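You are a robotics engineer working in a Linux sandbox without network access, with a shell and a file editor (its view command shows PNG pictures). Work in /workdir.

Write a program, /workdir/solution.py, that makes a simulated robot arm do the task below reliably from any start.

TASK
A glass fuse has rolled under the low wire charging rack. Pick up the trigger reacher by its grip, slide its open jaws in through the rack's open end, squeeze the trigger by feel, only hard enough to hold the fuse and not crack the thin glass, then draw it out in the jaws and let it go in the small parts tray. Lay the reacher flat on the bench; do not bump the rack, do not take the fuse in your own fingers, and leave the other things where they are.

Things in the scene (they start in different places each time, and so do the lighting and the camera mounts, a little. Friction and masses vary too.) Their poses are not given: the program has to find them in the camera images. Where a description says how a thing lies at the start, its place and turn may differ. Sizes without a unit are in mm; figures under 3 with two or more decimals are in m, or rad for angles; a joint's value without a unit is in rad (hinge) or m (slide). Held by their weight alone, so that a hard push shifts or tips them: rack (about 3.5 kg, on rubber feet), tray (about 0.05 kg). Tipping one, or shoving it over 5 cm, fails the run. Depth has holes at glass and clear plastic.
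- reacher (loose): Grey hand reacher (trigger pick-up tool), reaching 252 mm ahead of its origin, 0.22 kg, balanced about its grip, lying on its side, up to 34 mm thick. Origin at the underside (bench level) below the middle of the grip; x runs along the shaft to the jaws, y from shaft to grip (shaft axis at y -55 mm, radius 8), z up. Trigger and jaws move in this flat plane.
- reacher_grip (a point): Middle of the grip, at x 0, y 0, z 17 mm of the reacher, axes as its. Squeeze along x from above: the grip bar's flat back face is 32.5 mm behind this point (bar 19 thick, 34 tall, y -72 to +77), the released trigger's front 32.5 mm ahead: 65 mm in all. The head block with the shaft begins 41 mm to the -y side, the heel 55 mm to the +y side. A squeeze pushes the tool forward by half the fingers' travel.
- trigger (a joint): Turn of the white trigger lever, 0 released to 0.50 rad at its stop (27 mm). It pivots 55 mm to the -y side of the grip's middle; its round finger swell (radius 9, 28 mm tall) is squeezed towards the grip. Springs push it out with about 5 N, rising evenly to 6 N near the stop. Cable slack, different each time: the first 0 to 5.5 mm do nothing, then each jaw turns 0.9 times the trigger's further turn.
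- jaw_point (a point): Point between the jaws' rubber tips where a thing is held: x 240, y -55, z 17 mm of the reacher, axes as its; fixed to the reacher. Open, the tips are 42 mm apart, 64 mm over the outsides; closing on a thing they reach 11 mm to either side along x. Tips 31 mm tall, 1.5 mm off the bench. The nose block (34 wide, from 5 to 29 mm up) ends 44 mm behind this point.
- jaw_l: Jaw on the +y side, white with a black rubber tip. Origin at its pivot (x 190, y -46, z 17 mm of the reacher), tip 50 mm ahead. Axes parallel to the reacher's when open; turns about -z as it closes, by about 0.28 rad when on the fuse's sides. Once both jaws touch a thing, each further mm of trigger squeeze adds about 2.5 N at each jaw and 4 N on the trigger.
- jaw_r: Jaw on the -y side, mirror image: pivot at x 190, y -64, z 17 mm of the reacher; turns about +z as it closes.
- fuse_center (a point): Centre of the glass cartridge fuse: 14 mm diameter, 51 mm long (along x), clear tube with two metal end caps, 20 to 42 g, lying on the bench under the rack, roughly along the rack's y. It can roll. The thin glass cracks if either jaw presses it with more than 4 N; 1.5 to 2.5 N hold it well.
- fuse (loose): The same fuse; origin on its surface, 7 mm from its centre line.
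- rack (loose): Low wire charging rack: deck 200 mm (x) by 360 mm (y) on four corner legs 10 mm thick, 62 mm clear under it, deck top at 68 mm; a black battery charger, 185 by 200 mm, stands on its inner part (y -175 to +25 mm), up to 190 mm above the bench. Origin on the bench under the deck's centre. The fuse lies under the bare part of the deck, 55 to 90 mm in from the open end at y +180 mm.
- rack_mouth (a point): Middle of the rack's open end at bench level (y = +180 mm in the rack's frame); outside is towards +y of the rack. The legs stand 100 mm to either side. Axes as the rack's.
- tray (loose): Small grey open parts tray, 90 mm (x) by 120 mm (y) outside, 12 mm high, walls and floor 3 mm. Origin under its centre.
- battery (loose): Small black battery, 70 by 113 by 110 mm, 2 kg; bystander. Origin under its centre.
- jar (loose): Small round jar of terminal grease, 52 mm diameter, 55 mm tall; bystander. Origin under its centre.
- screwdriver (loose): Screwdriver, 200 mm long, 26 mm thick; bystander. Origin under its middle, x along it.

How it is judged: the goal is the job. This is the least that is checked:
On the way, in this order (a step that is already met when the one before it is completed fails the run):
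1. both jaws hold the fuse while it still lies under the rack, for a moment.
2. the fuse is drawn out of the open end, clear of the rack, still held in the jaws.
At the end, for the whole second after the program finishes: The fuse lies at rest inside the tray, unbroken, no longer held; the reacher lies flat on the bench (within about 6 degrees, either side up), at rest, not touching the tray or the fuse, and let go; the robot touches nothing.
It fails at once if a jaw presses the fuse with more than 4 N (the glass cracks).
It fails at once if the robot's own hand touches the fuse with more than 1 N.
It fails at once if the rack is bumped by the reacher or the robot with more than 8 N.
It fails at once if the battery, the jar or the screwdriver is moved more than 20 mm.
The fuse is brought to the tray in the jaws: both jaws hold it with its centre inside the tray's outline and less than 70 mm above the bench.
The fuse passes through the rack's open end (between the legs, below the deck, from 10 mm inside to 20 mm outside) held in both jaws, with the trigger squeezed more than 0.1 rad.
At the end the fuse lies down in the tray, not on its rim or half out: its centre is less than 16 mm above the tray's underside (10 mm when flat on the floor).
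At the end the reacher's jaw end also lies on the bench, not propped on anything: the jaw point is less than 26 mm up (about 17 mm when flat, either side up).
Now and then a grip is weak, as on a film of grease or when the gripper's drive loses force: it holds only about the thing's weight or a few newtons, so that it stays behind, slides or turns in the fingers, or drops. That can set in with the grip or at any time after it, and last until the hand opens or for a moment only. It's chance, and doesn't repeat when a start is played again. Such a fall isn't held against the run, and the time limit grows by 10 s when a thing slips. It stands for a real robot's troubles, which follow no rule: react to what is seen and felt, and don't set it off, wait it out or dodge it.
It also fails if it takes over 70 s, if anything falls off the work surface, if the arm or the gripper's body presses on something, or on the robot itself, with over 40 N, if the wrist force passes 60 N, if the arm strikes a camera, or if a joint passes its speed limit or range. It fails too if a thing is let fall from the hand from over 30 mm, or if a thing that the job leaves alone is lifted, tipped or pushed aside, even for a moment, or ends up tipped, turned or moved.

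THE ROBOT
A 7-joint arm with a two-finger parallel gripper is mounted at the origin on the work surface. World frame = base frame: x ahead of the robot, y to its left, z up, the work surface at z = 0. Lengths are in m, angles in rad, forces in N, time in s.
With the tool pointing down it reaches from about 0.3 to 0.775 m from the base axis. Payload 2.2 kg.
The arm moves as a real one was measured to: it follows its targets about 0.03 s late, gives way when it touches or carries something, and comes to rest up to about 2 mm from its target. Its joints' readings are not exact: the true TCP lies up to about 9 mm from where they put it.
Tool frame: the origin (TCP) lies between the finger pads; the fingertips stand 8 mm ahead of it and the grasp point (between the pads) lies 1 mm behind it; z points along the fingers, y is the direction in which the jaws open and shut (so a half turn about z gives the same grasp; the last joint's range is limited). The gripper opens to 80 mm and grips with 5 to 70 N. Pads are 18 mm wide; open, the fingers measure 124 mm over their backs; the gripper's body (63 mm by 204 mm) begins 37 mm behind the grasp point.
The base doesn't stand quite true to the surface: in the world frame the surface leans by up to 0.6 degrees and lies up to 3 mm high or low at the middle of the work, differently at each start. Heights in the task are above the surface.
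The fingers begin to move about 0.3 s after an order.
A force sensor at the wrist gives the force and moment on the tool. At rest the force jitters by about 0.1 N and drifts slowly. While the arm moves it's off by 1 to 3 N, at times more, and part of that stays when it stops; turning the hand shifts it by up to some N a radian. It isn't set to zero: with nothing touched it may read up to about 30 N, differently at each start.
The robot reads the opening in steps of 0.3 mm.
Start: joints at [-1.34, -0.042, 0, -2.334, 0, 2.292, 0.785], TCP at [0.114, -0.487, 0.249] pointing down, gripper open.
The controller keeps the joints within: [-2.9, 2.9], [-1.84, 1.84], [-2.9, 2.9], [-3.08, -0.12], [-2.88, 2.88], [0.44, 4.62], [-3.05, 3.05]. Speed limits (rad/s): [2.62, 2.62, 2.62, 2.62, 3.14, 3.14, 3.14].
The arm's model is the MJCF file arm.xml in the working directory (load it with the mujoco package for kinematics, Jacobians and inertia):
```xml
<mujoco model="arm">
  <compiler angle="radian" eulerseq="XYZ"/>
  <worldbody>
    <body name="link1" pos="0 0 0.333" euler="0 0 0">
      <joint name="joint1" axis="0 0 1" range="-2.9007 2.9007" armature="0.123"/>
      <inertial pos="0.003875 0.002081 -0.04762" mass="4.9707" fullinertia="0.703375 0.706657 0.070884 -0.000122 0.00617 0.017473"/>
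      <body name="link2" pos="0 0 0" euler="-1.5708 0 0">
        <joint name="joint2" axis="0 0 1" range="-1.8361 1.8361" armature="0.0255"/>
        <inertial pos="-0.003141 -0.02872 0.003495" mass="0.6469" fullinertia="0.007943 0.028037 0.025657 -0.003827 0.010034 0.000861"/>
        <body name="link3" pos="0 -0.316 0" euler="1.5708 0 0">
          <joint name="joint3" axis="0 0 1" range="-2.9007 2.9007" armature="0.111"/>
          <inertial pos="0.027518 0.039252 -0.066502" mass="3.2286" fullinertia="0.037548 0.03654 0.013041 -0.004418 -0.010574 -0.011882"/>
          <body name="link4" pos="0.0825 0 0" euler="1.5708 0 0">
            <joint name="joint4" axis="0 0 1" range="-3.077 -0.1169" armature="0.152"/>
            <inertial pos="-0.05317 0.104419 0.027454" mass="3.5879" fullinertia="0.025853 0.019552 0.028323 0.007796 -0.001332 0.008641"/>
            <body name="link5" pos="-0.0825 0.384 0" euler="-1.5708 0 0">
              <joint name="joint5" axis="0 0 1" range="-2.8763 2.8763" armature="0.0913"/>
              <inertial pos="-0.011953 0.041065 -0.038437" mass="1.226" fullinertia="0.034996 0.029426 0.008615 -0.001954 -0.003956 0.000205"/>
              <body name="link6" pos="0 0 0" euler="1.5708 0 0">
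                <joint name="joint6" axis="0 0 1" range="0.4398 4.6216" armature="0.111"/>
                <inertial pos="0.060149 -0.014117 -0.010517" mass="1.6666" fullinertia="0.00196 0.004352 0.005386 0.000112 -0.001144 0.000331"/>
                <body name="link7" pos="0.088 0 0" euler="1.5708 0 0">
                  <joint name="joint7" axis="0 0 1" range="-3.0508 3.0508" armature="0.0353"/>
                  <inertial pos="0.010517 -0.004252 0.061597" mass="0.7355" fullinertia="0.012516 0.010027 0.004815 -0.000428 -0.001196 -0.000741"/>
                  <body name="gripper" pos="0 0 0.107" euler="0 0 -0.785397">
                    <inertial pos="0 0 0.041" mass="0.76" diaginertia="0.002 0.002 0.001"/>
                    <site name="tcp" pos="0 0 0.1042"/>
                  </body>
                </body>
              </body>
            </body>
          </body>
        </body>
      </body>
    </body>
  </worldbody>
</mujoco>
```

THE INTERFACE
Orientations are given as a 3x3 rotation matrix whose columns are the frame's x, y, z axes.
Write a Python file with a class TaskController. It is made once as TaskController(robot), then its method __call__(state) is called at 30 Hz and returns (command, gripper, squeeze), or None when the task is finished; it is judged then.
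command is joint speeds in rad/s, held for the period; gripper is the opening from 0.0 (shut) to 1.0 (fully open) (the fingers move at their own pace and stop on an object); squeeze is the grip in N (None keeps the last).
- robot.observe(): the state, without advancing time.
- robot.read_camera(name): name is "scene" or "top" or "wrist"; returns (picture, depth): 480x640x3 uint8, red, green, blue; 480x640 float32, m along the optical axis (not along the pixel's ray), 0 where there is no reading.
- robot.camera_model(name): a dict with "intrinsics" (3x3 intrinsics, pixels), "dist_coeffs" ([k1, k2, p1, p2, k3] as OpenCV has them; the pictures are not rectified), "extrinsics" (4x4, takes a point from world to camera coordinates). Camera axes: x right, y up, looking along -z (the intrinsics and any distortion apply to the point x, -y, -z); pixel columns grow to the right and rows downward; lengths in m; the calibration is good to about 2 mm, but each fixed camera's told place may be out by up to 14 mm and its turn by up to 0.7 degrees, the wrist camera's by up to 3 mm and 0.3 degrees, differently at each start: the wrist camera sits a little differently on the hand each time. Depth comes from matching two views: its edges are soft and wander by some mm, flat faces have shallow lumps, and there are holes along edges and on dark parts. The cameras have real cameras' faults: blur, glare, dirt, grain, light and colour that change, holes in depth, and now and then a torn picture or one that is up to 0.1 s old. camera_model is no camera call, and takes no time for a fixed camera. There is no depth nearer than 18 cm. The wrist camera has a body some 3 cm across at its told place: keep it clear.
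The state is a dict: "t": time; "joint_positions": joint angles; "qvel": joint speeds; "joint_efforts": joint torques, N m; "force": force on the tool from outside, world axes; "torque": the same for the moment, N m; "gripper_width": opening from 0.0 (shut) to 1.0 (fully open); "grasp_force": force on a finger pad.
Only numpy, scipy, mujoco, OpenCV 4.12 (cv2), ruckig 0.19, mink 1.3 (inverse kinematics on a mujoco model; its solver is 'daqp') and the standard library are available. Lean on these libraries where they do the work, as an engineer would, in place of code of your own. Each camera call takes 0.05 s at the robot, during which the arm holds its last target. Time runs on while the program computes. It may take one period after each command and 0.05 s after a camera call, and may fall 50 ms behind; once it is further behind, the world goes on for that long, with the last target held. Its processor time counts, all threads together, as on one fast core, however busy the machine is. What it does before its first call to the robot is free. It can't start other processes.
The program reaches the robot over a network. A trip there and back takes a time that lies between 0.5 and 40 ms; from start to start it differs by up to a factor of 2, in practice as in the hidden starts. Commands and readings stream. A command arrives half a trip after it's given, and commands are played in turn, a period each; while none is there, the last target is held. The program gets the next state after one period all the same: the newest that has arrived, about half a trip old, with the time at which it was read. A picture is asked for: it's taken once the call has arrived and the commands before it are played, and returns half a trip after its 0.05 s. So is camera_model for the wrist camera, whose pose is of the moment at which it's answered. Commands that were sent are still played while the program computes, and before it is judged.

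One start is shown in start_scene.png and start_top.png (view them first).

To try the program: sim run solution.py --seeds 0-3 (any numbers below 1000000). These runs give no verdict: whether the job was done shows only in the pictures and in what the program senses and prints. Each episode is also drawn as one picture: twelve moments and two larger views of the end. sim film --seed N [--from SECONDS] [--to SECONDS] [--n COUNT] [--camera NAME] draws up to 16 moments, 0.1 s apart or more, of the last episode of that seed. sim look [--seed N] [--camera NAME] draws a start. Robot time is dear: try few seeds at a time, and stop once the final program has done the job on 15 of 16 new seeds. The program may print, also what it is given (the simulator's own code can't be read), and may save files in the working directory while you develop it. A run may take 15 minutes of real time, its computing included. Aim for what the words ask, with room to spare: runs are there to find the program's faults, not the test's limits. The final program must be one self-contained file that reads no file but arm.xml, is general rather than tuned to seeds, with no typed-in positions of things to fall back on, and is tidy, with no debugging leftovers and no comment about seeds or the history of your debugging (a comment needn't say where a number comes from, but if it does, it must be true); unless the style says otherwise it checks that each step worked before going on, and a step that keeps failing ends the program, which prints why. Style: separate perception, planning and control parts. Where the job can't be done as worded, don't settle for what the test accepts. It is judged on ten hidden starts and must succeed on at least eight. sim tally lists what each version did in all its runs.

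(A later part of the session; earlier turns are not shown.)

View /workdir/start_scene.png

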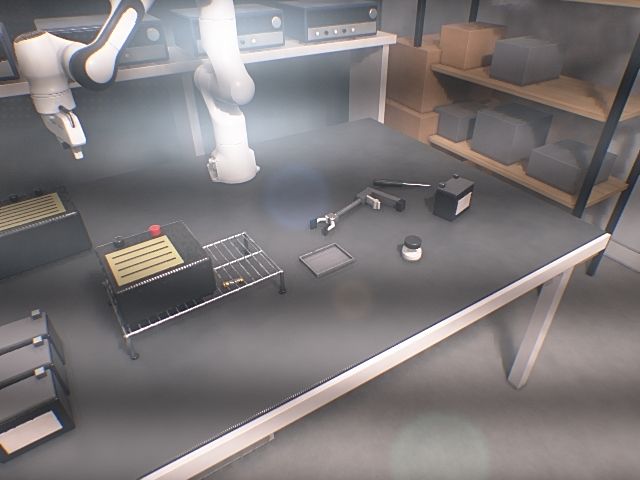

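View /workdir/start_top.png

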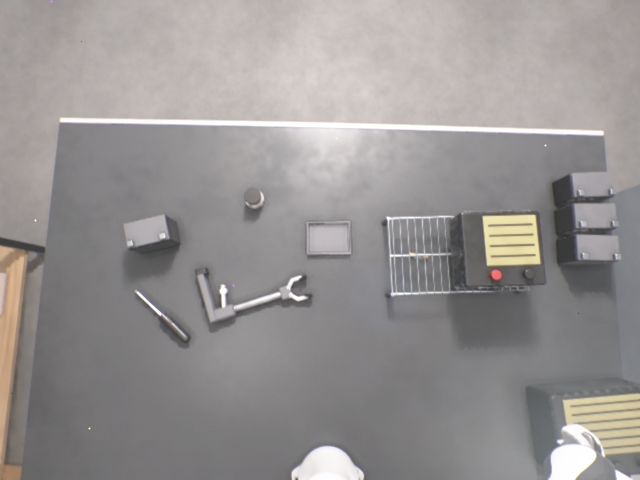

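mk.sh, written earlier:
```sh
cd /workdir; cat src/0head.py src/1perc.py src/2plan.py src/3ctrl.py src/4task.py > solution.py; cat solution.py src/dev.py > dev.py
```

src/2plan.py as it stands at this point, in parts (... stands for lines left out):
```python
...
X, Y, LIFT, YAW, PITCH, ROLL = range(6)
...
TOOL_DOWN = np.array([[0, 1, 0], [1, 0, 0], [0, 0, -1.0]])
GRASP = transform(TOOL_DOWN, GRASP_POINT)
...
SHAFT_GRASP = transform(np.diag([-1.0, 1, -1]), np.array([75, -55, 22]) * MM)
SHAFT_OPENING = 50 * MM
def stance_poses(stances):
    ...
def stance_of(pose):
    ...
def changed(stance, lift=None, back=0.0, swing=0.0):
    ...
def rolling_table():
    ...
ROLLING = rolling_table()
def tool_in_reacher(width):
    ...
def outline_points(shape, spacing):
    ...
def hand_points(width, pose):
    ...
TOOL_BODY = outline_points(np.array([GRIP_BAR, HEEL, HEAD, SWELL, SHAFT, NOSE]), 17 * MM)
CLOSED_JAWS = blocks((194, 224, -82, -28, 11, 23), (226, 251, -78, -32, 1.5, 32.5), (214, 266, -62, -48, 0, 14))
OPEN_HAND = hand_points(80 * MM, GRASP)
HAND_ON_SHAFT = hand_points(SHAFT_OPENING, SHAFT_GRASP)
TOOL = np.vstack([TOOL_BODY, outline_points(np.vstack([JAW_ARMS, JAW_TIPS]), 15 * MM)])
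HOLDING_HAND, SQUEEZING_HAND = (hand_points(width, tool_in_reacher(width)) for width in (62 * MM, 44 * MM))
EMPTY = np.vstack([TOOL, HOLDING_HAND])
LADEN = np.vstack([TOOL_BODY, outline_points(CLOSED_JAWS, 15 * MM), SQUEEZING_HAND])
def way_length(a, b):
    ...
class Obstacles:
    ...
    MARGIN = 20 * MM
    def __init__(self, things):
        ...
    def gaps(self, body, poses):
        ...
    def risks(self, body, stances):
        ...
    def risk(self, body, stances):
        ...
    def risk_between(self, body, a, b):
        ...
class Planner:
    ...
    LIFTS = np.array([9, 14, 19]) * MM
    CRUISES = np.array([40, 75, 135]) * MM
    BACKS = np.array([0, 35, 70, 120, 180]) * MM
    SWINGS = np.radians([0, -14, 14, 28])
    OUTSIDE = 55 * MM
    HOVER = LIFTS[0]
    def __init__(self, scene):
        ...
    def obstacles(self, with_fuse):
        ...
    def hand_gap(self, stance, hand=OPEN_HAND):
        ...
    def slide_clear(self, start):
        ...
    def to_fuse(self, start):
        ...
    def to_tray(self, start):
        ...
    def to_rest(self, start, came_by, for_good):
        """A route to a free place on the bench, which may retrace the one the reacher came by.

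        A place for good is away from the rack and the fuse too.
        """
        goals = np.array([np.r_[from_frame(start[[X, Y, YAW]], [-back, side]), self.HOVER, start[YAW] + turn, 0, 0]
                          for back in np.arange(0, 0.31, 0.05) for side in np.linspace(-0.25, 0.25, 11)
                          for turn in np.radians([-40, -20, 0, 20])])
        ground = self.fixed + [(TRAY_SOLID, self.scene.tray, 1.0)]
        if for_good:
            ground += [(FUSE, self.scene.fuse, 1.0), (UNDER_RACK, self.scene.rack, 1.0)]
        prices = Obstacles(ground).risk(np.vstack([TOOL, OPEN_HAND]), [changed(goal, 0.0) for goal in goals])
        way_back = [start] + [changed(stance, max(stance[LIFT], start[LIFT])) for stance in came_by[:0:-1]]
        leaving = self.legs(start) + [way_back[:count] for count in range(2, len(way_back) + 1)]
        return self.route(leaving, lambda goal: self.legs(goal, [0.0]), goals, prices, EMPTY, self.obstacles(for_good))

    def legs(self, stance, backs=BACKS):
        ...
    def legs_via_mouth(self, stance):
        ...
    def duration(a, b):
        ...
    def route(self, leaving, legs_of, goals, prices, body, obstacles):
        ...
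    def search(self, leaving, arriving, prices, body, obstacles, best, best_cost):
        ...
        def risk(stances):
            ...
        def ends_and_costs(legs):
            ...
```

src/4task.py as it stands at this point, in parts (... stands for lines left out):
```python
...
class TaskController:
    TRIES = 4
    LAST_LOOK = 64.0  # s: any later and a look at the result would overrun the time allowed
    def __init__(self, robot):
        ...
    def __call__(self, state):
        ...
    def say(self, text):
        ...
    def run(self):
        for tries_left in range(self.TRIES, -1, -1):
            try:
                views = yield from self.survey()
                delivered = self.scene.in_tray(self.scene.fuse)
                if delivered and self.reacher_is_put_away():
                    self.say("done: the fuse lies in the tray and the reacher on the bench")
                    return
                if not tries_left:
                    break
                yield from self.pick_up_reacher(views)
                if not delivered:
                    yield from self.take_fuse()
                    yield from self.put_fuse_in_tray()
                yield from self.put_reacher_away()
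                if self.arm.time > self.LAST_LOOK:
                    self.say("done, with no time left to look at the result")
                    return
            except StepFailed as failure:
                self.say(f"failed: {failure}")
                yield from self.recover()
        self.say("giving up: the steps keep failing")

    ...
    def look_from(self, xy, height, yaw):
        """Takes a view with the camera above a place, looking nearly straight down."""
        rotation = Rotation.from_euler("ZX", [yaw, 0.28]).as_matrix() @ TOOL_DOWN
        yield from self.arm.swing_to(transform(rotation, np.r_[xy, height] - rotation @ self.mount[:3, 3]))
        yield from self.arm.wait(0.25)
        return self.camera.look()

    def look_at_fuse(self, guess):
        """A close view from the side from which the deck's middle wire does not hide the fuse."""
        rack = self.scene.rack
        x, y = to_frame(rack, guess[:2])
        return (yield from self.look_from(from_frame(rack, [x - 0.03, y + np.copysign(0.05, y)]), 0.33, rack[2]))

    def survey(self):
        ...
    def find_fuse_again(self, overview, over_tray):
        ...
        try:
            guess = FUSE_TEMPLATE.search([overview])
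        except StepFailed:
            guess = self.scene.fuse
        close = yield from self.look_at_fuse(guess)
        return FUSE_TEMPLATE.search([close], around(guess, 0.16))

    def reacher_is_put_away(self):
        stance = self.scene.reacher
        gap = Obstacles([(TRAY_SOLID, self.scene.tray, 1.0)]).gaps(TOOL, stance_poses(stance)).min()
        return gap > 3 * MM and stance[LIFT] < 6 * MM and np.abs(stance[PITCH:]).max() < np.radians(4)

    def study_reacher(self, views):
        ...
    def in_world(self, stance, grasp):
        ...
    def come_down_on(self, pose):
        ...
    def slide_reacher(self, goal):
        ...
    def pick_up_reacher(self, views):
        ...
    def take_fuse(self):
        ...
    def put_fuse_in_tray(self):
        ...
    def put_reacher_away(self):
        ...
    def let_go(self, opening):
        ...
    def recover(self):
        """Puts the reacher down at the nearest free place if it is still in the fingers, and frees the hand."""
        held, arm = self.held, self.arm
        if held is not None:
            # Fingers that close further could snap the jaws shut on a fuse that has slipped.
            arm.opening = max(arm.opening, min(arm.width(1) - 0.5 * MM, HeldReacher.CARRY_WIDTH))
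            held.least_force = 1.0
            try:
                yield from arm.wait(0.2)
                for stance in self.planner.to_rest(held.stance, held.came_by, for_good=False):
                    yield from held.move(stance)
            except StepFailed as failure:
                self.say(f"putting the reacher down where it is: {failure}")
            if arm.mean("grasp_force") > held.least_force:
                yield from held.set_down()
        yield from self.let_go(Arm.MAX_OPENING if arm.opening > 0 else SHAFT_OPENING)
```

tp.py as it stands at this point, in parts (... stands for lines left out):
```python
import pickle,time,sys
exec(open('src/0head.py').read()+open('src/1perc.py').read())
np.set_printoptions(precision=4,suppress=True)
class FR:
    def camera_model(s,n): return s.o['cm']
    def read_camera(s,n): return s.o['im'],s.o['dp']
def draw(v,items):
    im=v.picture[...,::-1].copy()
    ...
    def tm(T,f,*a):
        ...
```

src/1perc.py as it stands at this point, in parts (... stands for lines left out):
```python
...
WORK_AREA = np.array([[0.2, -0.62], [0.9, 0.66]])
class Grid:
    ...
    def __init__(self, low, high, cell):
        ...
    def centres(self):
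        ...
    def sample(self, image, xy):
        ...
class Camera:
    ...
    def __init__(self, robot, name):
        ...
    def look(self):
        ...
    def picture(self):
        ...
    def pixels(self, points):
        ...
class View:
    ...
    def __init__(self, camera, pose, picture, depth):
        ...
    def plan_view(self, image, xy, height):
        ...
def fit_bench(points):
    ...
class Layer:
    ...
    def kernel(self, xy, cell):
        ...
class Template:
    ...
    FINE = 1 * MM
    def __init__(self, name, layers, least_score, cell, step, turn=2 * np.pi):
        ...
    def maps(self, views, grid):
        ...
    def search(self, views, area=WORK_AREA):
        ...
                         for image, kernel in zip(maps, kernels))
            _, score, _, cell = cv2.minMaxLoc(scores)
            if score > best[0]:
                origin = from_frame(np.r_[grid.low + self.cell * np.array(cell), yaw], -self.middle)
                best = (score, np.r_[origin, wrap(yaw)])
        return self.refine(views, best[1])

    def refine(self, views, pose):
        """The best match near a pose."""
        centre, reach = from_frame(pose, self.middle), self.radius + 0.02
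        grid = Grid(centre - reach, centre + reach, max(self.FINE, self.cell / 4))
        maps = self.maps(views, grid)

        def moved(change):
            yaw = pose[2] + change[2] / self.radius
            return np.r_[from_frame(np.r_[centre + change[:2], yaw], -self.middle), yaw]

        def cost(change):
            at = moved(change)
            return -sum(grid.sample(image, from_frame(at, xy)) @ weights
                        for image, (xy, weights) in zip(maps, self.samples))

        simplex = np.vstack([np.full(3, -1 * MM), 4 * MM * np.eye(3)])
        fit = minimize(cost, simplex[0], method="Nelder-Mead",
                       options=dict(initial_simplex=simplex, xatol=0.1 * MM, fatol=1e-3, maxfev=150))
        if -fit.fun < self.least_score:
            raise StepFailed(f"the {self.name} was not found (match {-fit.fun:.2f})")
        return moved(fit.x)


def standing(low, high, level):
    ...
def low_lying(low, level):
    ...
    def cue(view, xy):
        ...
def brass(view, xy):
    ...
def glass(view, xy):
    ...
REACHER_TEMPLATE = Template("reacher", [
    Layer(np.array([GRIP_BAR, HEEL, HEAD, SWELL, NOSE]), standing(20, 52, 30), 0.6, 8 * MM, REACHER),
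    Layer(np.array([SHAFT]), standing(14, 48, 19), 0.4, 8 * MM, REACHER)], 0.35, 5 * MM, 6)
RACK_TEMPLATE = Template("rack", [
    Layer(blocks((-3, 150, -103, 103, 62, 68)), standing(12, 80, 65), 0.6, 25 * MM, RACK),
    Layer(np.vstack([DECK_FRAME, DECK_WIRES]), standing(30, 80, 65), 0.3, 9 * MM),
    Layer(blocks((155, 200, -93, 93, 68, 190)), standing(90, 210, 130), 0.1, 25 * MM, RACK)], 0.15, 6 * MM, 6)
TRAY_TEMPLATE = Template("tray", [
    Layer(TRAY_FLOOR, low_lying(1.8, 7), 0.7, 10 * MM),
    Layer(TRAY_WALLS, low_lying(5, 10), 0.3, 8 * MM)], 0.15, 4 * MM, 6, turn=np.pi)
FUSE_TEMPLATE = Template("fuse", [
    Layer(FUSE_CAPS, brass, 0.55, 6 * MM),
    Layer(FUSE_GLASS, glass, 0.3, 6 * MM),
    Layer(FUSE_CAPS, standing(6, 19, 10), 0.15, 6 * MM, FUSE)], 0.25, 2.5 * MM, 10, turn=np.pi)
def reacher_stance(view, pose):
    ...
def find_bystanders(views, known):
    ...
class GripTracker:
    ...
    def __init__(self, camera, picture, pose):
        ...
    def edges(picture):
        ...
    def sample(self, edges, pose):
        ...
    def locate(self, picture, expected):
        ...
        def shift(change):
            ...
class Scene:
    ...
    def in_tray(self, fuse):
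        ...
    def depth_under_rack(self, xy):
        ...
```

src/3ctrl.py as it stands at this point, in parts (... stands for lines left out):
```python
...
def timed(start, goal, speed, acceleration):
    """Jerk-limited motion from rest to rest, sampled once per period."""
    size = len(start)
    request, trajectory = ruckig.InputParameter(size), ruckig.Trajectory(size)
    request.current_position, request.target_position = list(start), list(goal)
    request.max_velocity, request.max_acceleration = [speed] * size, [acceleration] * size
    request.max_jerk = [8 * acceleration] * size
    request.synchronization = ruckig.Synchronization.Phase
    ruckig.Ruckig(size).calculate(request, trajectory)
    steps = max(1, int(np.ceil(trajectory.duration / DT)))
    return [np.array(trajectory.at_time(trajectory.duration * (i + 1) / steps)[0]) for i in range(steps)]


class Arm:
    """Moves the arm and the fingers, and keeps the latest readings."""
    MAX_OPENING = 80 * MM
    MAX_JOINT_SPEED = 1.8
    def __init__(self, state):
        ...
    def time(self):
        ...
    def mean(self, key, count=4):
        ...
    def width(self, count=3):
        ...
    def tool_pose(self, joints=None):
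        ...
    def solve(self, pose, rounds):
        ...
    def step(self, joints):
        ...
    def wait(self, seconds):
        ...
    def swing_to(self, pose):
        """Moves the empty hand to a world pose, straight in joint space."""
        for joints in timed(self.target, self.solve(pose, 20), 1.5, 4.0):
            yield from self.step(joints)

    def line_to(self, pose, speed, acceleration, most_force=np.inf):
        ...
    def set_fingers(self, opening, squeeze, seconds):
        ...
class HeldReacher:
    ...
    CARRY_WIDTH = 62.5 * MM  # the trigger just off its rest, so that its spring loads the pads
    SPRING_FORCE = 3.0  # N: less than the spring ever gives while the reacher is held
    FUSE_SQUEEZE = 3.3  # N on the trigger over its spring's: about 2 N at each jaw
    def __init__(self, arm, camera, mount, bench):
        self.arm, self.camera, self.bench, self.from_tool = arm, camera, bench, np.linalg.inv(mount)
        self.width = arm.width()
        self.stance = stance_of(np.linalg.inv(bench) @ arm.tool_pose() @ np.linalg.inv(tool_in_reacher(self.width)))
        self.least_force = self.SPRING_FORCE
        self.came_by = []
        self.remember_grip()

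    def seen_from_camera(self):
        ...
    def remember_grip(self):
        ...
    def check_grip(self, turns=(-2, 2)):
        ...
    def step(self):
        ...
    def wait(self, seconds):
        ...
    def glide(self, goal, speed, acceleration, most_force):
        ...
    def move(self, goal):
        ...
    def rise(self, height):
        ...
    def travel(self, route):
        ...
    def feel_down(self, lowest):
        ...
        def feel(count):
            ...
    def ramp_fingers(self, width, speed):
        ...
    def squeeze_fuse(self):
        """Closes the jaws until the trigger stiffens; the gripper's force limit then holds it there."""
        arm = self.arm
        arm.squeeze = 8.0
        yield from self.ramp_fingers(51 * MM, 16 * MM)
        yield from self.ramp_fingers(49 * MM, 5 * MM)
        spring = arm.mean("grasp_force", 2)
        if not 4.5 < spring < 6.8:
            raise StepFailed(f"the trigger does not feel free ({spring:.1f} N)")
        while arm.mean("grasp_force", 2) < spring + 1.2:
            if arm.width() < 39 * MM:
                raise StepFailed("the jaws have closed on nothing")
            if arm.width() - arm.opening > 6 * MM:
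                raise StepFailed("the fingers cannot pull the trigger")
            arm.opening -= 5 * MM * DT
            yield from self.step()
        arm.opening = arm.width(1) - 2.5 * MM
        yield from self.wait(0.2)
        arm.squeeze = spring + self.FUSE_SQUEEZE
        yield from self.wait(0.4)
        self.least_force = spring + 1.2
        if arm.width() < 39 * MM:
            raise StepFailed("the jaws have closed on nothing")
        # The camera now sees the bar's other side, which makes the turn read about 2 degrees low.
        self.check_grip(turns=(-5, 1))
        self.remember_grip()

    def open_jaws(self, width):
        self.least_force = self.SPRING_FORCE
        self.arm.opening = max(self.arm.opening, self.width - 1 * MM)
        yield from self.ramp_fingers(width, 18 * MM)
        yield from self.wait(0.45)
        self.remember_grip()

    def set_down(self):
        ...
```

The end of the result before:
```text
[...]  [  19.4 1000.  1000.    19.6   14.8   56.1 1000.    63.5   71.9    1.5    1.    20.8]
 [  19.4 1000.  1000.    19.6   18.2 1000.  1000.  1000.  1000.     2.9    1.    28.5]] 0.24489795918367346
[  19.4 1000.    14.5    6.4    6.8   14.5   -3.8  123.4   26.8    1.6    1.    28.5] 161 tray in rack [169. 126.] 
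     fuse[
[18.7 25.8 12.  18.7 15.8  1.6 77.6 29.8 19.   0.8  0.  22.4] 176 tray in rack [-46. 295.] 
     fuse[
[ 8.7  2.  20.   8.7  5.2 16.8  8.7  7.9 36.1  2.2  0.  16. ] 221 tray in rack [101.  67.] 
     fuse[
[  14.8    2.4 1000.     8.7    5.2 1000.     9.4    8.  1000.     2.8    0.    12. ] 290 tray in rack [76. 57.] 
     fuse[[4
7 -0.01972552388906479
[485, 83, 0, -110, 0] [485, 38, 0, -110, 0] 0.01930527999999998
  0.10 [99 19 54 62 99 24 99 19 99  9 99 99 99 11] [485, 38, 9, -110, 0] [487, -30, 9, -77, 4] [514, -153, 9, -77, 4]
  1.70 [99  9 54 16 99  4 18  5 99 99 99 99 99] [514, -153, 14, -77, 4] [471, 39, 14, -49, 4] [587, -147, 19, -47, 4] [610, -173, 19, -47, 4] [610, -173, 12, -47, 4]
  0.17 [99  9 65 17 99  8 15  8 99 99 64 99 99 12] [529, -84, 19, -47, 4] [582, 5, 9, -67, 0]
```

```bash
cd /workdir; python - <<'E'
def sub(s,a,b):
    assert s.count(a)==1,(a,s.count(a));return s.replace(a,b)
s=open('src/2plan.py').read()
s=sub(s,"came_by[:0:-1]","came_by[:1:-1]")
s=sub(s,"""        return self.route(leaving, lambda goal: self.legs(goal, [0.0]), goals, prices, EMPTY, self.obstacles(for_good))
""","""        try:
            return self.route(leaving, lambda goal: self.legs(goal, [0]), goals, prices, EMPTY, self.obstacles(for_good))
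        except StepFailed:
            if len(way_back) == 1:
                raise
            return way_back[1:] + self.to_rest(way_back[-1], [], for_good)
""")
open('src/2plan.py','w').write(s)
E
sh mk.sh; for s in 14 29 5 7; do sim run dev.py --seeds $s; done
```

```text
seed 14: ran (48.61 s, 3.28 s of it while the program computed)
  peaks (forces smoothed over 0.04 s; joint_speed as a share of its limit): {'wrist_N': 6.81, 'joint_speed': 0.61}
  printed:
       hand gap -20.1 [ 484.6   83.     0.  -110.4    0.     0. ] 5
      7.0 s: sliding the reacher to where the hand has room at its grip
       hand gap 30.2 [ 468.8   37.5    0.  -110.6    0.     0. ] 5
     18.7 s: holding the reacher
       route gap 11.0 cpu 0.04 [465, 39, 9, -111, 0] [487, -29, 9, -78, 4] [514, -153, 9, -78, 4]
       touch -2.7
     27.0 s: holding the fuse with 8.9 N on the trigger
       route gap 4.7 cpu 1.70 [514, -153, 14, -78, 4] [461, 88, 14, -50, 4] [572, -129, 19, -44, 4] [610, -188, 19, -58, 4] [610, -188, 12, -58, 4]
       touch 0.6
     38.1 s: let the fuse go in the tray
       route gap 8.0 cpu 0.31 [502, -19, 19, -58, 0] [502, -19, 9, -58, 0]
     44.4 s: laid the reacher down
     46.8 s: done: the fuse lies in the tray and the reacher on the bench
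       fits: rack 503 -88 -85 (0.49); fuse 515 -159 101 (0.58); rack 503 -83 -85 (0.41); tray 610 -191 90 (0.35); tray 610 -188 90 (0.47); fuse 514 -153 102 (0.66); reacher 620 287 -111 (0.76); reacher 620 289 -110 (0.82); reacher 605 243 -111 (0.82); tray 610 -188 90 (0.47); fuse 609 -188 123 (0.57); reacher 420 213 -57 (0.76)
       trk: 19s r-0.3 y-0.1 m0.96; 21s r-0.3 y-0.1 m0.86; 22s r-0.1 y-0.1 m0.87; 27s r-1.4 y-2.3 m0.77; 29s r0.7 y0.0 m0.96; 31s r0.7 y-0.2 m0.84; 33s r0.5 y-0.2 m0.84; 34s r0.7 y-0.1 m0.92; 35s r0.6 y-0.1 m0.93; 42s r-0.0 y-0.2 m0.95; 42s r-0.1 y-0.2 m0.94
       saved 10
seed 14 drawn, picture: /workdir/pics/film_12_14.png
1 run
seed 29: ran (46.69 s, 1.43 s of it while the program computed)
  peaks (forces smoothed over 0.04 s; joint_speed as a share of its limit): {'wrist_N': 5.1, 'joint_speed': 0.64}
  printed:
       hand gap -22.5 [564.4  51.8   0.  -82.2   0.    0. ] 4
      6.9 s: sliding the reacher to where the hand has room at its grip
       hand gap 22.2 [517.3  50.8   0.  -82.4   0.    0. ] 4
     18.4 s: holding the reacher
       route gap 11.0 cpu 0.04 [514, 50, 9, -83, 0] [434, -137, 9, -97, 4] [416, -281, 9, -97, 4]
       touch -4.5
     26.9 s: holding the fuse with 8.9 N on the trigger
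       route gap 12.5 cpu 0.18 [416, -281, 9, -97, 4] [448, -18, 9, -97, 4] [448, -18, 40, -97, 4] [615, -212, 40, -87, 7] [615, -212, 19, -87, 7] [615, -212, 12, -87, 7]
       touch 1.5
     36.6 s: let the fuse go in the tray
       route gap 12.3 cpu 0.03 [610, -113, 40, -87, 0] [610, -113, 9, -87, 0]
     42.3 s: laid the reacher down
     45.0 s: done: the fuse lies in the tray and the reacher on the bench
       fits: rack 436 -201 -94 (0.43); fuse 412 -290 86 (0.39); rack 435 -192 -93 (0.37); tray 615 -218 86 (0.34); tray 615 -212 86 (0.77); fuse 416 -281 83 (0.65); reacher 586 296 -82 (0.70); reacher 586 297 -82 (0.82); reacher 540 296 -82 (0.82); tray 615 -213 86 (0.75); fuse 612 -212 92 (0.81); reacher 651 128 -86 (0.79)
       trk: 19s r-0.3 y-0.1 m0.83; 21s r-0.3 y0.2 m0.69; 22s r-0.5 y0.2 m0.67; 27s r-1.6 y-2.5 m0.67; 28s r0.8 y0.0 m0.79; 30s r0.5 y-0.1 m0.80; 31s r0.7 y-0.1 m0.78; 32s r0.7 y0.0 m0.79; 33s r0.6 y-0.0 m0.76; 34s r0.9 y-0.1 m0.77; 39s r-0.4 y-0.2 m0.80; 40s r-0.3 y-0.2 m0.75
       saved 11
seed 29 drawn, picture: /workdir/pics/film_13_29.png
1 run
seed 5: ran (40.11 s, 3.06 s of it while the program computed)
  peaks (forces smoothed over 0.04 s; joint_speed as a share of its limit): {'wrist_N': 5.19, 'joint_speed': 0.62}
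  printed:
       hand gap 1000.0 [ 449.2    4.2    0.  -113.4    0.     0. ] 5
      9.7 s: holding the reacher
       route gap 7.8 cpu 1.17 [446, 5, 9, -114, 0] [446, 5, 40, -114, 0] [578, -59, 40, -95, 4] [578, -59, 19, -95, 4] [535, -188, 19, -109, 4] [535, -188, 9, -109, 4]
       touch -2.1
     22.3 s: holding the fuse with 8.8 N on the trigger
       route gap 4.5 cpu 0.52 [535, -188, 19, -109, 4] [578, -59, 19, -95, 4] [585, -19, 40, -89, 10] [585, -19, 12, -89, 10]
       touch 6.0
     29.2 s: let the fuse go in the tray
       route gap 12.1 cpu 0.03 [585, -19, 40, -89, 10] [485, -21, 40, -89, 0] [485, -21, 9, -89, 0]
     35.8 s: laid the reacher down
     38.4 s: done: the fuse lies in the tray and the reacher on the bench
       fits: rack 557 -118 -93 (0.48); fuse 534 -195 72 (0.55); rack 556 -113 -93 (0.42); tray 585 -20 94 (0.66); tray 585 -19 94 (0.78); fuse 535 -188 71 (0.63); reacher 596 202 -114 (0.77); reacher 595 203 -113 (0.81); tray 585 -19 94 (0.77); fuse 580 -18 90 (0.81); reacher 535 216 -88 (0.78)
       trk: 12s r-0.3 y-0.1 m0.85; 12s r0.3 y-0.1 m0.76; 14s r0.3 y-0.0 m0.60; 15s r-0.1 y0.0 m0.60; 16s r0.1 y0.1 m0.65; 17s r0.3 y0.0 m0.67; 22s r-1.0 y-1.2 m0.62; 24s r0.7 y0.0 m0.83; 25s r0.5 y-0.1 m0.76; 26s r1.1 y0.0 m0.68; 27s r0.6 y0.1 m0.69; 32s r-0.2 y-0.2 m0.89; 33s r0.0 y-0.3 m0.80; 34s r-0.3 y-0.2 m0.72
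       saved 12
seed 5 drawn, picture: /workdir/pics/film_14_5.png
1 run
seed 7: ran (46.25 s, 1.35 s of it while the program computed)
  peaks (forces smoothed over 0.04 s; joint_speed as a share of its limit): {'wrist_N': 4.6, 'joint_speed': 0.69}
  printed:
       hand gap 1.0 [ 513.8  -57.5    0.  -114.7    0.     0. ] 5
      7.2 s: sliding the reacher to where the hand has room at its grip
       hand gap 17.2 [ 484.1 -103.2    0.  -114.6    0.     0. ] 5
     18.9 s: holding the reacher
       route gap 11.0 cpu 0.03 [480, -102, 9, -115, 0] [421, -95, 9, -83, 4] [437, -211, 9, -83, 4]
       touch -2.4
     27.3 s: holding the fuse with 8.8 N on the trigger
       route gap 14.4 cpu 0.08 [437, -211, 9, -83, 4] [417, -61, 9, -83, 4] [417, -61, 40, -83, 4] [688, -134, 40, -83, 7] [688, -134, 12, -83, 7]
       touch 6.0
     35.3 s: let the fuse go in the tray
       route gap 12.3 cpu 0.04 [688, -134, 40, -83, 7] [533, -104, 40, -83, 0] [533, -104, 9, -83, 0]
     41.9 s: laid the reacher down
     44.5 s: done: the fuse lies in the tray and the reacher on the bench
       fits: rack 449 -159 -94 (0.43); fuse 435 -218 107 (0.29); rack 449 -152 -94 (0.43); tray 687 -123 90 (0.32); tray 688 -119 91 (0.77); fuse 437 -211 97 (0.65); reacher 661 134 -115 (0.78); reacher 664 138 -115 (0.81); reacher 634 92 -115 (0.81); tray 688 -119 91 (0.76); fuse 685 -134 97 (0.81); reacher 555 139 -82 (0.78)
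       trk: 19s r-0.1 y-0.1 m0.98; 21s r-0.0 y-0.2 m0.85; 22s r0.1 y-0.2 m0.87; 27s r-1.3 y-2.1 m0.68; 28s r1.0 y0.0 m0.98; 29s r1.0 y-0.0 m0.97; 30s r1.1 y-0.1 m0.96; 32s r1.0 y0.2 m0.94; 33s r0.8 y0.2 m0.97; 38s r-0.1 y-0.3 m0.86; 39s r-0.2 y-0.3 m0.93; 40s r-0.5 y-0.2 m0.91
       saved 13
seed 7 drawn, picture: /workdir/pics/film_15_7.png
1 run
```

View /workdir/pics/film_12_14.png

```bash
cd /workdir; python pl.py data/r10.pkl 6 45; python - <<'E'
import pickle
from tp import *
for k in (10,12,13):
    L,P,S=pickle.load(open(f'data/r{k}.pkl','rb'))
    print([(np.round(s[0,[1,3,5]]*1000).tolist(),np.round(p[:2]*1000).tolist()) for s,p in S[0]['bystanders']])
E
```

View /workdir/pics/v.png

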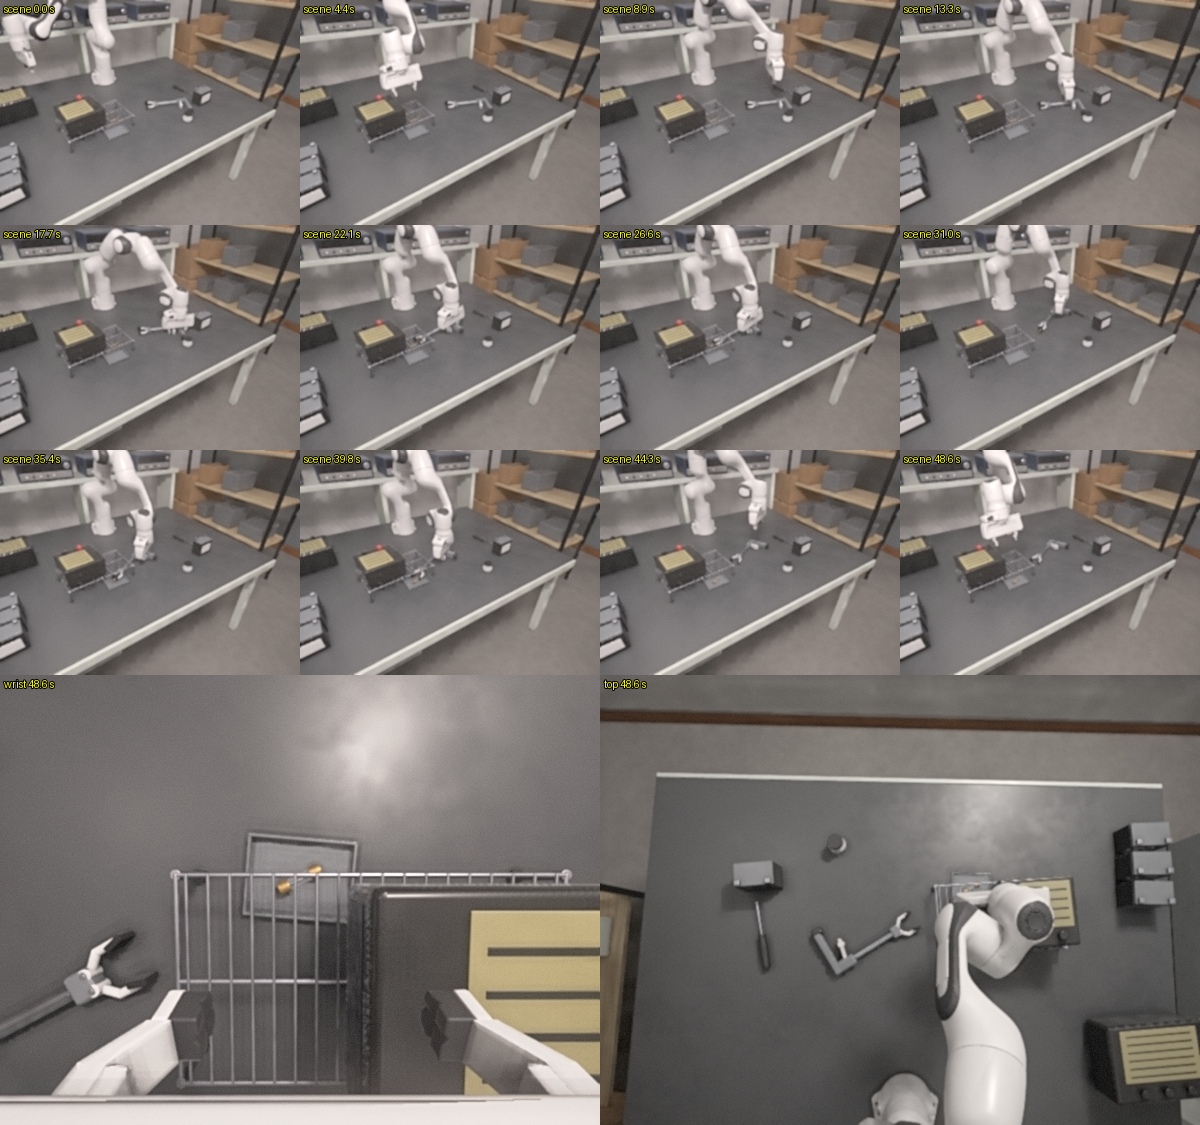

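```text
[([14.0, 28.0, 69.0], [223.0, -538.0]), ([27.0, 28.0, 58.0], [731.0, 218.0]), ([38.0, 61.0, 112.0], [623.0, 435.0]), ([69.0, 14.0, 28.0], [426.0, 423.0]), ([30.0, 9.0, 18.0], [527.0, 449.0])]
[([10.0, 25.0, 71.0], [230.0, -541.0]), ([26.0, 28.0, 58.0], [783.0, 173.0]), ([58.0, 38.0, 111.0], [613.0, 430.0]), ([62.0, 13.0, 27.0], [415.0, 443.0]), ([30.0, 7.0, 17.0], [510.0, 504.0])]
[([13.0, 26.0, 68.0], [223.0, -533.0]), ([28.0, 27.0, 58.0], [715.0, 220.0]), ([53.0, 12.0, 28.0], [336.0, 432.0]), ([38.0, 53.0, 110.0], [655.0, 458.0]), ([37.0, 7.0, 16.0], [401.0, 524.0])]
```

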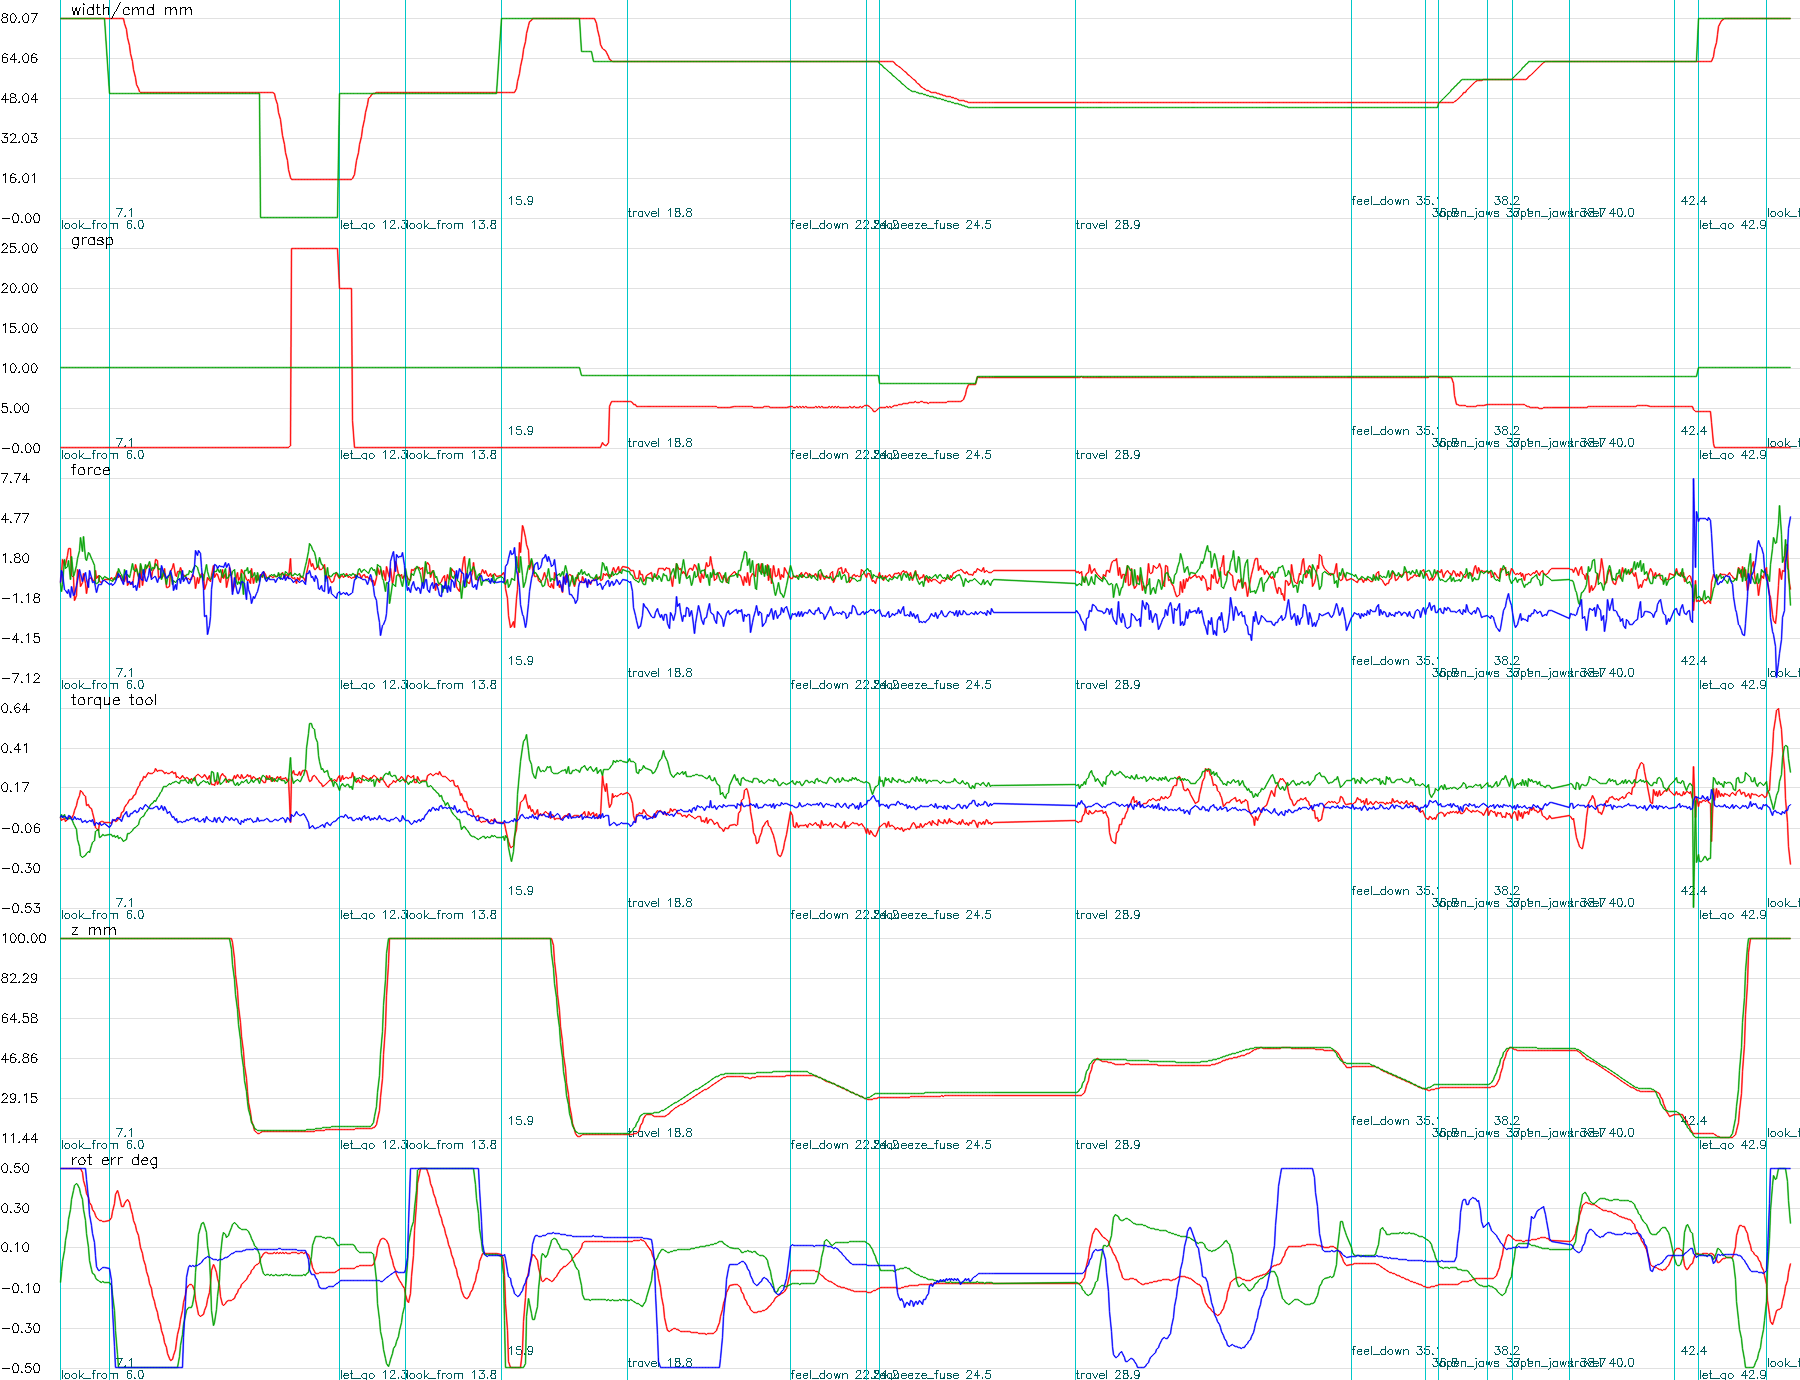

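```bash
cd /workdir; python - <<'E'
def sub(s,a,b):
    assert s.count(a)==1,(a,s.count(a));return s.replace(a,b)
s=open('src/4task.py').read()
a=s.index('    def look_at_fuse');b=s.index('    def reacher_is_put_away')
s=s[:a]+'''    def find_fuse(self, views, area, otherwise):
        """Looks closely where the overview shows the fuse, or else at another place.

        The first look is from the side from which the deck's middle wire does not hide it.
        """
        rack = self.scene.rack
        guess = FUSE_TEMPLATE.try_search(views[:1], area)
        guess = otherwise if guess is None else guess
        x, y = to_frame(rack, guess[:2])
        for side in np.copysign(0.05, y) * np.array([1, -1]):
            views.append((yield from self.look_from(from_frame(rack, [x - 0.03, y + side]), 0.33, rack[2])))
            fuse = FUSE_TEMPLATE.try_search(views[-1:], around(guess, 0.14))
            if fuse is not None:
                return fuse
        raise StepFailed("the fuse was not found")

    def survey(self):
        """Finds the rack, the tray and the fuse, and the reacher roughly. Returns the views."""
        scene, first = self.scene, self.scene.tray is None
        views = [(yield from self.look_from(WORK_AREA.mean(0), 0.58, -np.pi / 2))]
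        if first:
            scene.rack = RACK_TEMPLATE.search(views)
            bare_deck = from_frame(scene.rack, [0.075, 0])
            scene.fuse = yield from self.find_fuse(views, around(bare_deck, 0.11), bare_deck)
            scene.rack = RACK_TEMPLATE.refine(views[-1:], scene.rack)
            scene.tray = TRAY_TEMPLATE.search(views)
        views.append((yield from self.look_from(scene.tray[:2], 0.33, scene.rack[2])))
        scene.tray = TRAY_TEMPLATE.search(views[-1:], around(scene.tray, 0.13))
        if not first:
            fuse = FUSE_TEMPLATE.try_search(views[-1:], around(scene.tray, 0.08))
            if fuse is None or not scene.in_tray(fuse):
                fuse = yield from self.find_fuse(views, WORK_AREA, scene.fuse)
            scene.fuse = fuse
        scene.reacher = reacher_stance(views[0], REACHER_TEMPLATE.search(views[:1]))
        return views

'''+s[b:]
s=sub(s,'''                self.say(f"failed: {failure}")
                yield from self.recover()''','''                self.say(f"failed: {failure}")
                yield from self.recover()''')
s=sub(s,'''        if held is not None:
            # Fingers''','''        if held is not None:
            if held.has_fuse:
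                self.scene.fuse = held.stance[[X, Y, YAW]]
            # Fingers''')
open('src/4task.py','w').write(s)
s=open('src/1perc.py').read()
s=sub(s,'''    def refine(self, views''','''    def try_search(self, views, area):
        try:
            return self.search(views, area)
        except StepFailed:
            return None

    def refine(self, views''')
open('src/1perc.py','w').write(s)
s=open('src/3ctrl.py').read()
s=sub(s,"        self.came_by = []\n","        self.has_fuse, self.came_by = False, []\n")
s=sub(s,"        self.least_force = spring + 1.2\n","        self.has_fuse, self.least_force = True, spring + 1.2\n")
s=sub(s,"        self.least_force = self.SPRING_FORCE\n        self.arm.opening","        self.has_fuse, self.least_force = False, self.SPRING_FORCE\n        self.arm.opening")
s=sub(s,"MAX_JOINT_SPEED = 1.8","MAX_JOINT_SPEED = 1.9")
s=sub(s,"self.solve(pose, 20), 1.5, 4.0)","self.solve(pose, 20), 1.8, 5.0)")
open('src/3ctrl.py','w').write(s)
E
sh mk.sh
mkinj(){ cat dev.py > inj.py; cat >> inj.py <<E

def _inject(s,r):
    if r is None: return r
    h=s.held
    if 't0' not in _S and h is not None and ($1): _S['t0']=s.arm.time;print('   INJECT',s.arm.time,_f(h.stance))
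    if 't0' in _S and s.arm.time-_S['t0']<$2: return r[0],$3,$4
    return r
E
}
mkinj "h.has_fuse and to_frame(s.scene.rack,h.stance[:2])[0]<.04" 0.6 "r[1]" 5.0; sim run inj.py --seeds 1
mkinj "h.has_fuse and h.stance[2]>.03" 0.6 1.0 "r[2]"; sim run inj.py --seeds 2
mkinj "h.has_fuse and s.scene.in_tray(h.stance) and h.stance[2]<.03" 0.6 1.0 "r[2]"; sim run inj.py --seeds 3
```

```text
seed 1: ran (55.93 s, 2.78 s of it while the program computed)
  peaks (forces smoothed over 0.04 s; joint_speed as a share of its limit): {'wrist_N': 7.2, 'joint_speed': 0.71}
  printed:
       hand gap 34.1 [ 551.2 -143.4    0.  -102.     0.     0. ] 4
      9.5 s: holding the reacher
       route gap 11.0 cpu 0.03 [547, -143, 9, -103, 0] [424, -156, 9, -88, 4] [429, -287, 9, -88, 4]
       touch -2.7
     17.4 s: holding the fuse with 8.9 N on the trigger
       route gap 12.6 cpu 0.08 [429, -287, 9, -88, 4] [423, -121, 9, -88, 4] [423, -121, 40, -88, 4] [672, -159, 40, -88, 7] [672, -159, 12, -88, 7]
       INJECT 18.55 [ 427.7 -248.9    9.   -87.9    4.     0. ]
     18.6 s: failed: the grip has gone slack
       route gap 19.4 cpu 0.02 [427, -238, 9, -88, 0]
       hand gap 1000.0 [ 450.3 -232.1    0.   -83.     0.     0. ] 5
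     29.7 s: holding the reacher
       route gap 5.9 cpu 0.50 [447, -233, 9, -84, 0] [438, -155, 9, -84, 0] [482, -150, 9, -103, 4] [455, -271, 9, -103, 4]
       touch -0.6
     38.5 s: holding the fuse with 8.9 N on the trigger
       route gap 12.5 cpu 0.08 [455, -271, 9, -103, 4] [498, -82, 9, -103, 4] [672, -159, 40, -83, 7] [672, -159, 12, -83, 7]
       touch 8.1
     45.6 s: let the fuse go in the tray
       route gap 12.3 cpu 0.04 [672, -159, 40, -83, 7] [567, -122, 40, -83, 0] [567, -122, 9, -83, 0]
     51.8 s: laid the reacher down
     54.2 s: done: the fuse lies in the tray and the reacher on the bench
       fits: rack 428 -218 -84 (0.45); fuse 430 -291 94 (0.36); fuse 429 -287 92 (0.62); rack 429 -211 -84 (0.42); tray 672 -164 89 (0.32); tray 672 -159 90 (0.77); reacher 654 77 -102 (0.79); reacher 655 80 -102 (0.82); tray 672 -159 90 (0.76); fuse 454 -277 65 (0.46); fuse 455 -271 65 (0.60); reacher 476 11 -83 (0.80); reacher 475 13 -83 (0.82); tray 672 -159 89 (0.76); fuse 671 -155 97 (0.79); reacher 590 123 -82 (0.80)
       trk: 10s r-0.3 y-0.1 m0.89; 11s r0.1 y-0.0 m0.77; 13s r0.6 y-0.1 m0.77; 17s r-0.2 y-1.8 m0.61; 18s r1.3 y0.0 m0.92; 31s r-0.0 y-0.1 m0.89; 32s r-0.2 y-0.1 m0.89; 33s r-0.5 y-0.1 m0.78; 34s r-0.3 y-0.1 m0.79; 39s r-1.2 y-2.1 m0.72; 39s r1.2 y0.0 m0.96; 41s r0.9 y-0.1 m0.90; 43s r1.6 y0.3 m0.87; 43s r1.3 y0.3 m0.82; 48s r0.1 y-0.3 m0.97; 49s r-0.5 y0.1 m0.86; 50s r-1.2 y0.1 m0.83
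       saved 14
seed 1 drawn, picture: /workdir/pics/film_16_1.png
1 run
seed 2: ran (55.32 s, 2.98 s of it while the program computed)
  peaks (forces smoothed over 0.04 s; joint_speed as a share of its limit): {'wrist_N': 6.11, 'joint_speed': 0.73}
  printed:
       hand gap 1000.0 [523.4  -5.6   0.  -91.2   0.    0. ] 4
      9.0 s: holding the reacher
       route gap 10.4 cpu 0.04 [519, -6, 9, -92, 0] [529, -1, 9, -96, 4] [486, -117, 9, -110, 4]
       touch -1.8
     16.5 s: holding the fuse with 8.9 N on the trigger
       route gap 12.7 cpu 0.23 [486, -117, 9, -110, 4] [529, -1, 9, -96, 4] [529, -1, 135, -96, 4] [702, -50, 135, -70, 7] [702, -50, 12, -70, 7]
       INJECT 19.4083 [528.6  -1.1  31.2 -96.1   4.    0. ]
     19.8 s: failed: the grip has gone slack
       route gap 22.7 cpu 0.02 [529, -1, 9, -96, 0]
     20.0 s: putting the reacher down where it is: the grip has gone slack
       hand gap 19.4 [592.7  -9.1   0.  -87.4   0.    0. ] 4
     29.6 s: holding the reacher
       route gap -3.6 cpu 0.41 [589, -10, 19, -88, 0] [551, -16, 19, -97, 4] [551, -16, 9, -97, 4]
       touch -0.6
     36.7 s: holding the fuse with 8.9 N on the trigger
       route gap 12.8 cpu 0.21 [551, -16, 19, -97, 4] [551, -16, 135, -97, 4] [702, -50, 135, -67, 10] [702, -50, 12, -67, 10]
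       touch 4.8
     44.7 s: let the fuse go in the tray
       route gap 12.1 cpu 0.03 [702, -50, 40, -67, 10] [617, 23, 40, -67, 0] [617, 23, 9, -67, 0]
     51.0 s: laid the reacher down
     53.5 s: done: the fuse lies in the tray and the reacher on the bench
       fits: rack 489 -57 -96 (0.48); fuse 486 -124 73 (0.43); fuse 486 -117 70 (0.45); rack 489 -52 -96 (0.41); tray 702 -51 91 (0.58); tray 702 -50 92 (0.75); reacher 584 230 -91 (0.76); reacher 584 233 -91 (0.82); tray 702 -50 92 (0.75); fuse 552 -20 82 (0.73); fuse 551 -16 83 (0.75); reacher 636 230 -87 (0.76); reacher 637 233 -87 (0.82); tray 702 -50 92 (0.73); fuse 701 -47 112 (0.80); reacher 575 263 -66 (0.75)
       trk: 10s r-0.1 y-0.1 m0.98; 10s r-0.1 y-0.0 m0.90; 12s r-0.0 y-0.0 m0.77; 16s r-0.5 y-2.3 m0.64; 17s r0.8 y0.0 m0.96; 19s r0.7 y-0.0 m0.90; 31s r0.0 y-0.1 m0.97; 32s r-0.2 y0.0 m0.86; 32s r0.0 y-0.1 m0.89; 37s r0.0 y-2.3 m0.71; 38s r0.9 y0.0 m0.95; 39s r0.8 y0.1 m0.90; 41s r-0.5 y0.3 m0.80; 42s r-0.5 y0.2 m0.81; 47s r0.1 y-0.2 m0.99; 48s r-0.5 y-0.2 m0.83; 49s r-0.6 y-0.3 m0.81
       saved 15
seed 2 drawn, picture: /workdir/pics/film_17_2.png
1 run
seed 3: ran (41.76 s, 1.9 s of it while the program computed)
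  peaks (forces smoothed over 0.04 s; joint_speed as a share of its limit): {'wrist_N': 7.07, 'joint_speed': 0.71}
  printed:
       hand gap 1000.0 [525.3 -90.5   0.  -89.1   0.    0. ] 4
      9.2 s: holding the reacher
       route gap 11.0 cpu 0.03 [521, -91, 9, -90, 0] [419, -159, 9, -93, 4] [412, -288, 9, -93, 4]
       touch -2.4
     16.8 s: holding the fuse with 8.9 N on the trigger
       route gap 14.8 cpu 0.07 [412, -288, 9, -93, 4] [423, -89, 9, -79, 4] [664, -53, 40, -63, 10] [664, -53, 12, -63, 10]
       INJECT 21.4417 [664.4 -53.4  29.9 -63.3  10.    0. ]
     21.8 s: failed: the grip has gone slack
       route gap 7.9 cpu 0.05 [664, -53, 40, -63, 10] [619, 36, 40, -63, 0] [619, 36, 9, -63, 0]
     22.0 s: putting the reacher down where it is: the grip has gone slack
       hand gap 1000.0 [674.1 -26.6   8.4 -55.7  -1.9   0.4] 5
     31.7 s: holding the reacher
       route gap -1.3 cpu 0.22 [671, -29, 19, -56, -2] [616, 54, 40, -56, 0] [616, 54, 14, -56, 0] [616, 54, 9, -56, 0]
     37.6 s: laid the reacher down
     40.0 s: done: the fuse lies in the tray and the reacher on the bench
       fits: rack 428 -220 -89 (0.43); fuse 412 -288 87 (0.46); rack 429 -214 -89 (0.41); tray 663 -55 95 (0.50); tray 664 -53 96 (0.76); reacher 577 148 -89 (0.77); reacher 576 150 -89 (0.82); tray 673 -50 96 (0.62); fuse 688 -40 113 (0.81); reacher 584 201 -55 (0.78); reacher 584 203 -56 (0.79); tray 673 -49 96 (0.75); fuse 688 -40 113 (0.81); reacher 530 284 -55 (0.74)
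       trk: 10s r-0.1 y-0.1 m0.98; 11s r-0.6 y0.2 m0.89; 12s r-0.3 y0.1 m0.89; 17s r-0.5 y-1.7 m0.78; 18s r1.2 y-0.0 m0.91; 19s r1.0 y-0.1 m0.95; 21s r1.3 y-0.1 m0.87; 33s r-0.1 y-0.0 m0.98; 34s r-0.2 y-0.0 m0.95; 35s r-0.1 y-0.1 m0.94; 35s r-0.3 y-0.0 m0.98
       saved 16
seed 3 drawn, picture: /workdir/pics/film_18_3.png
1 run
```

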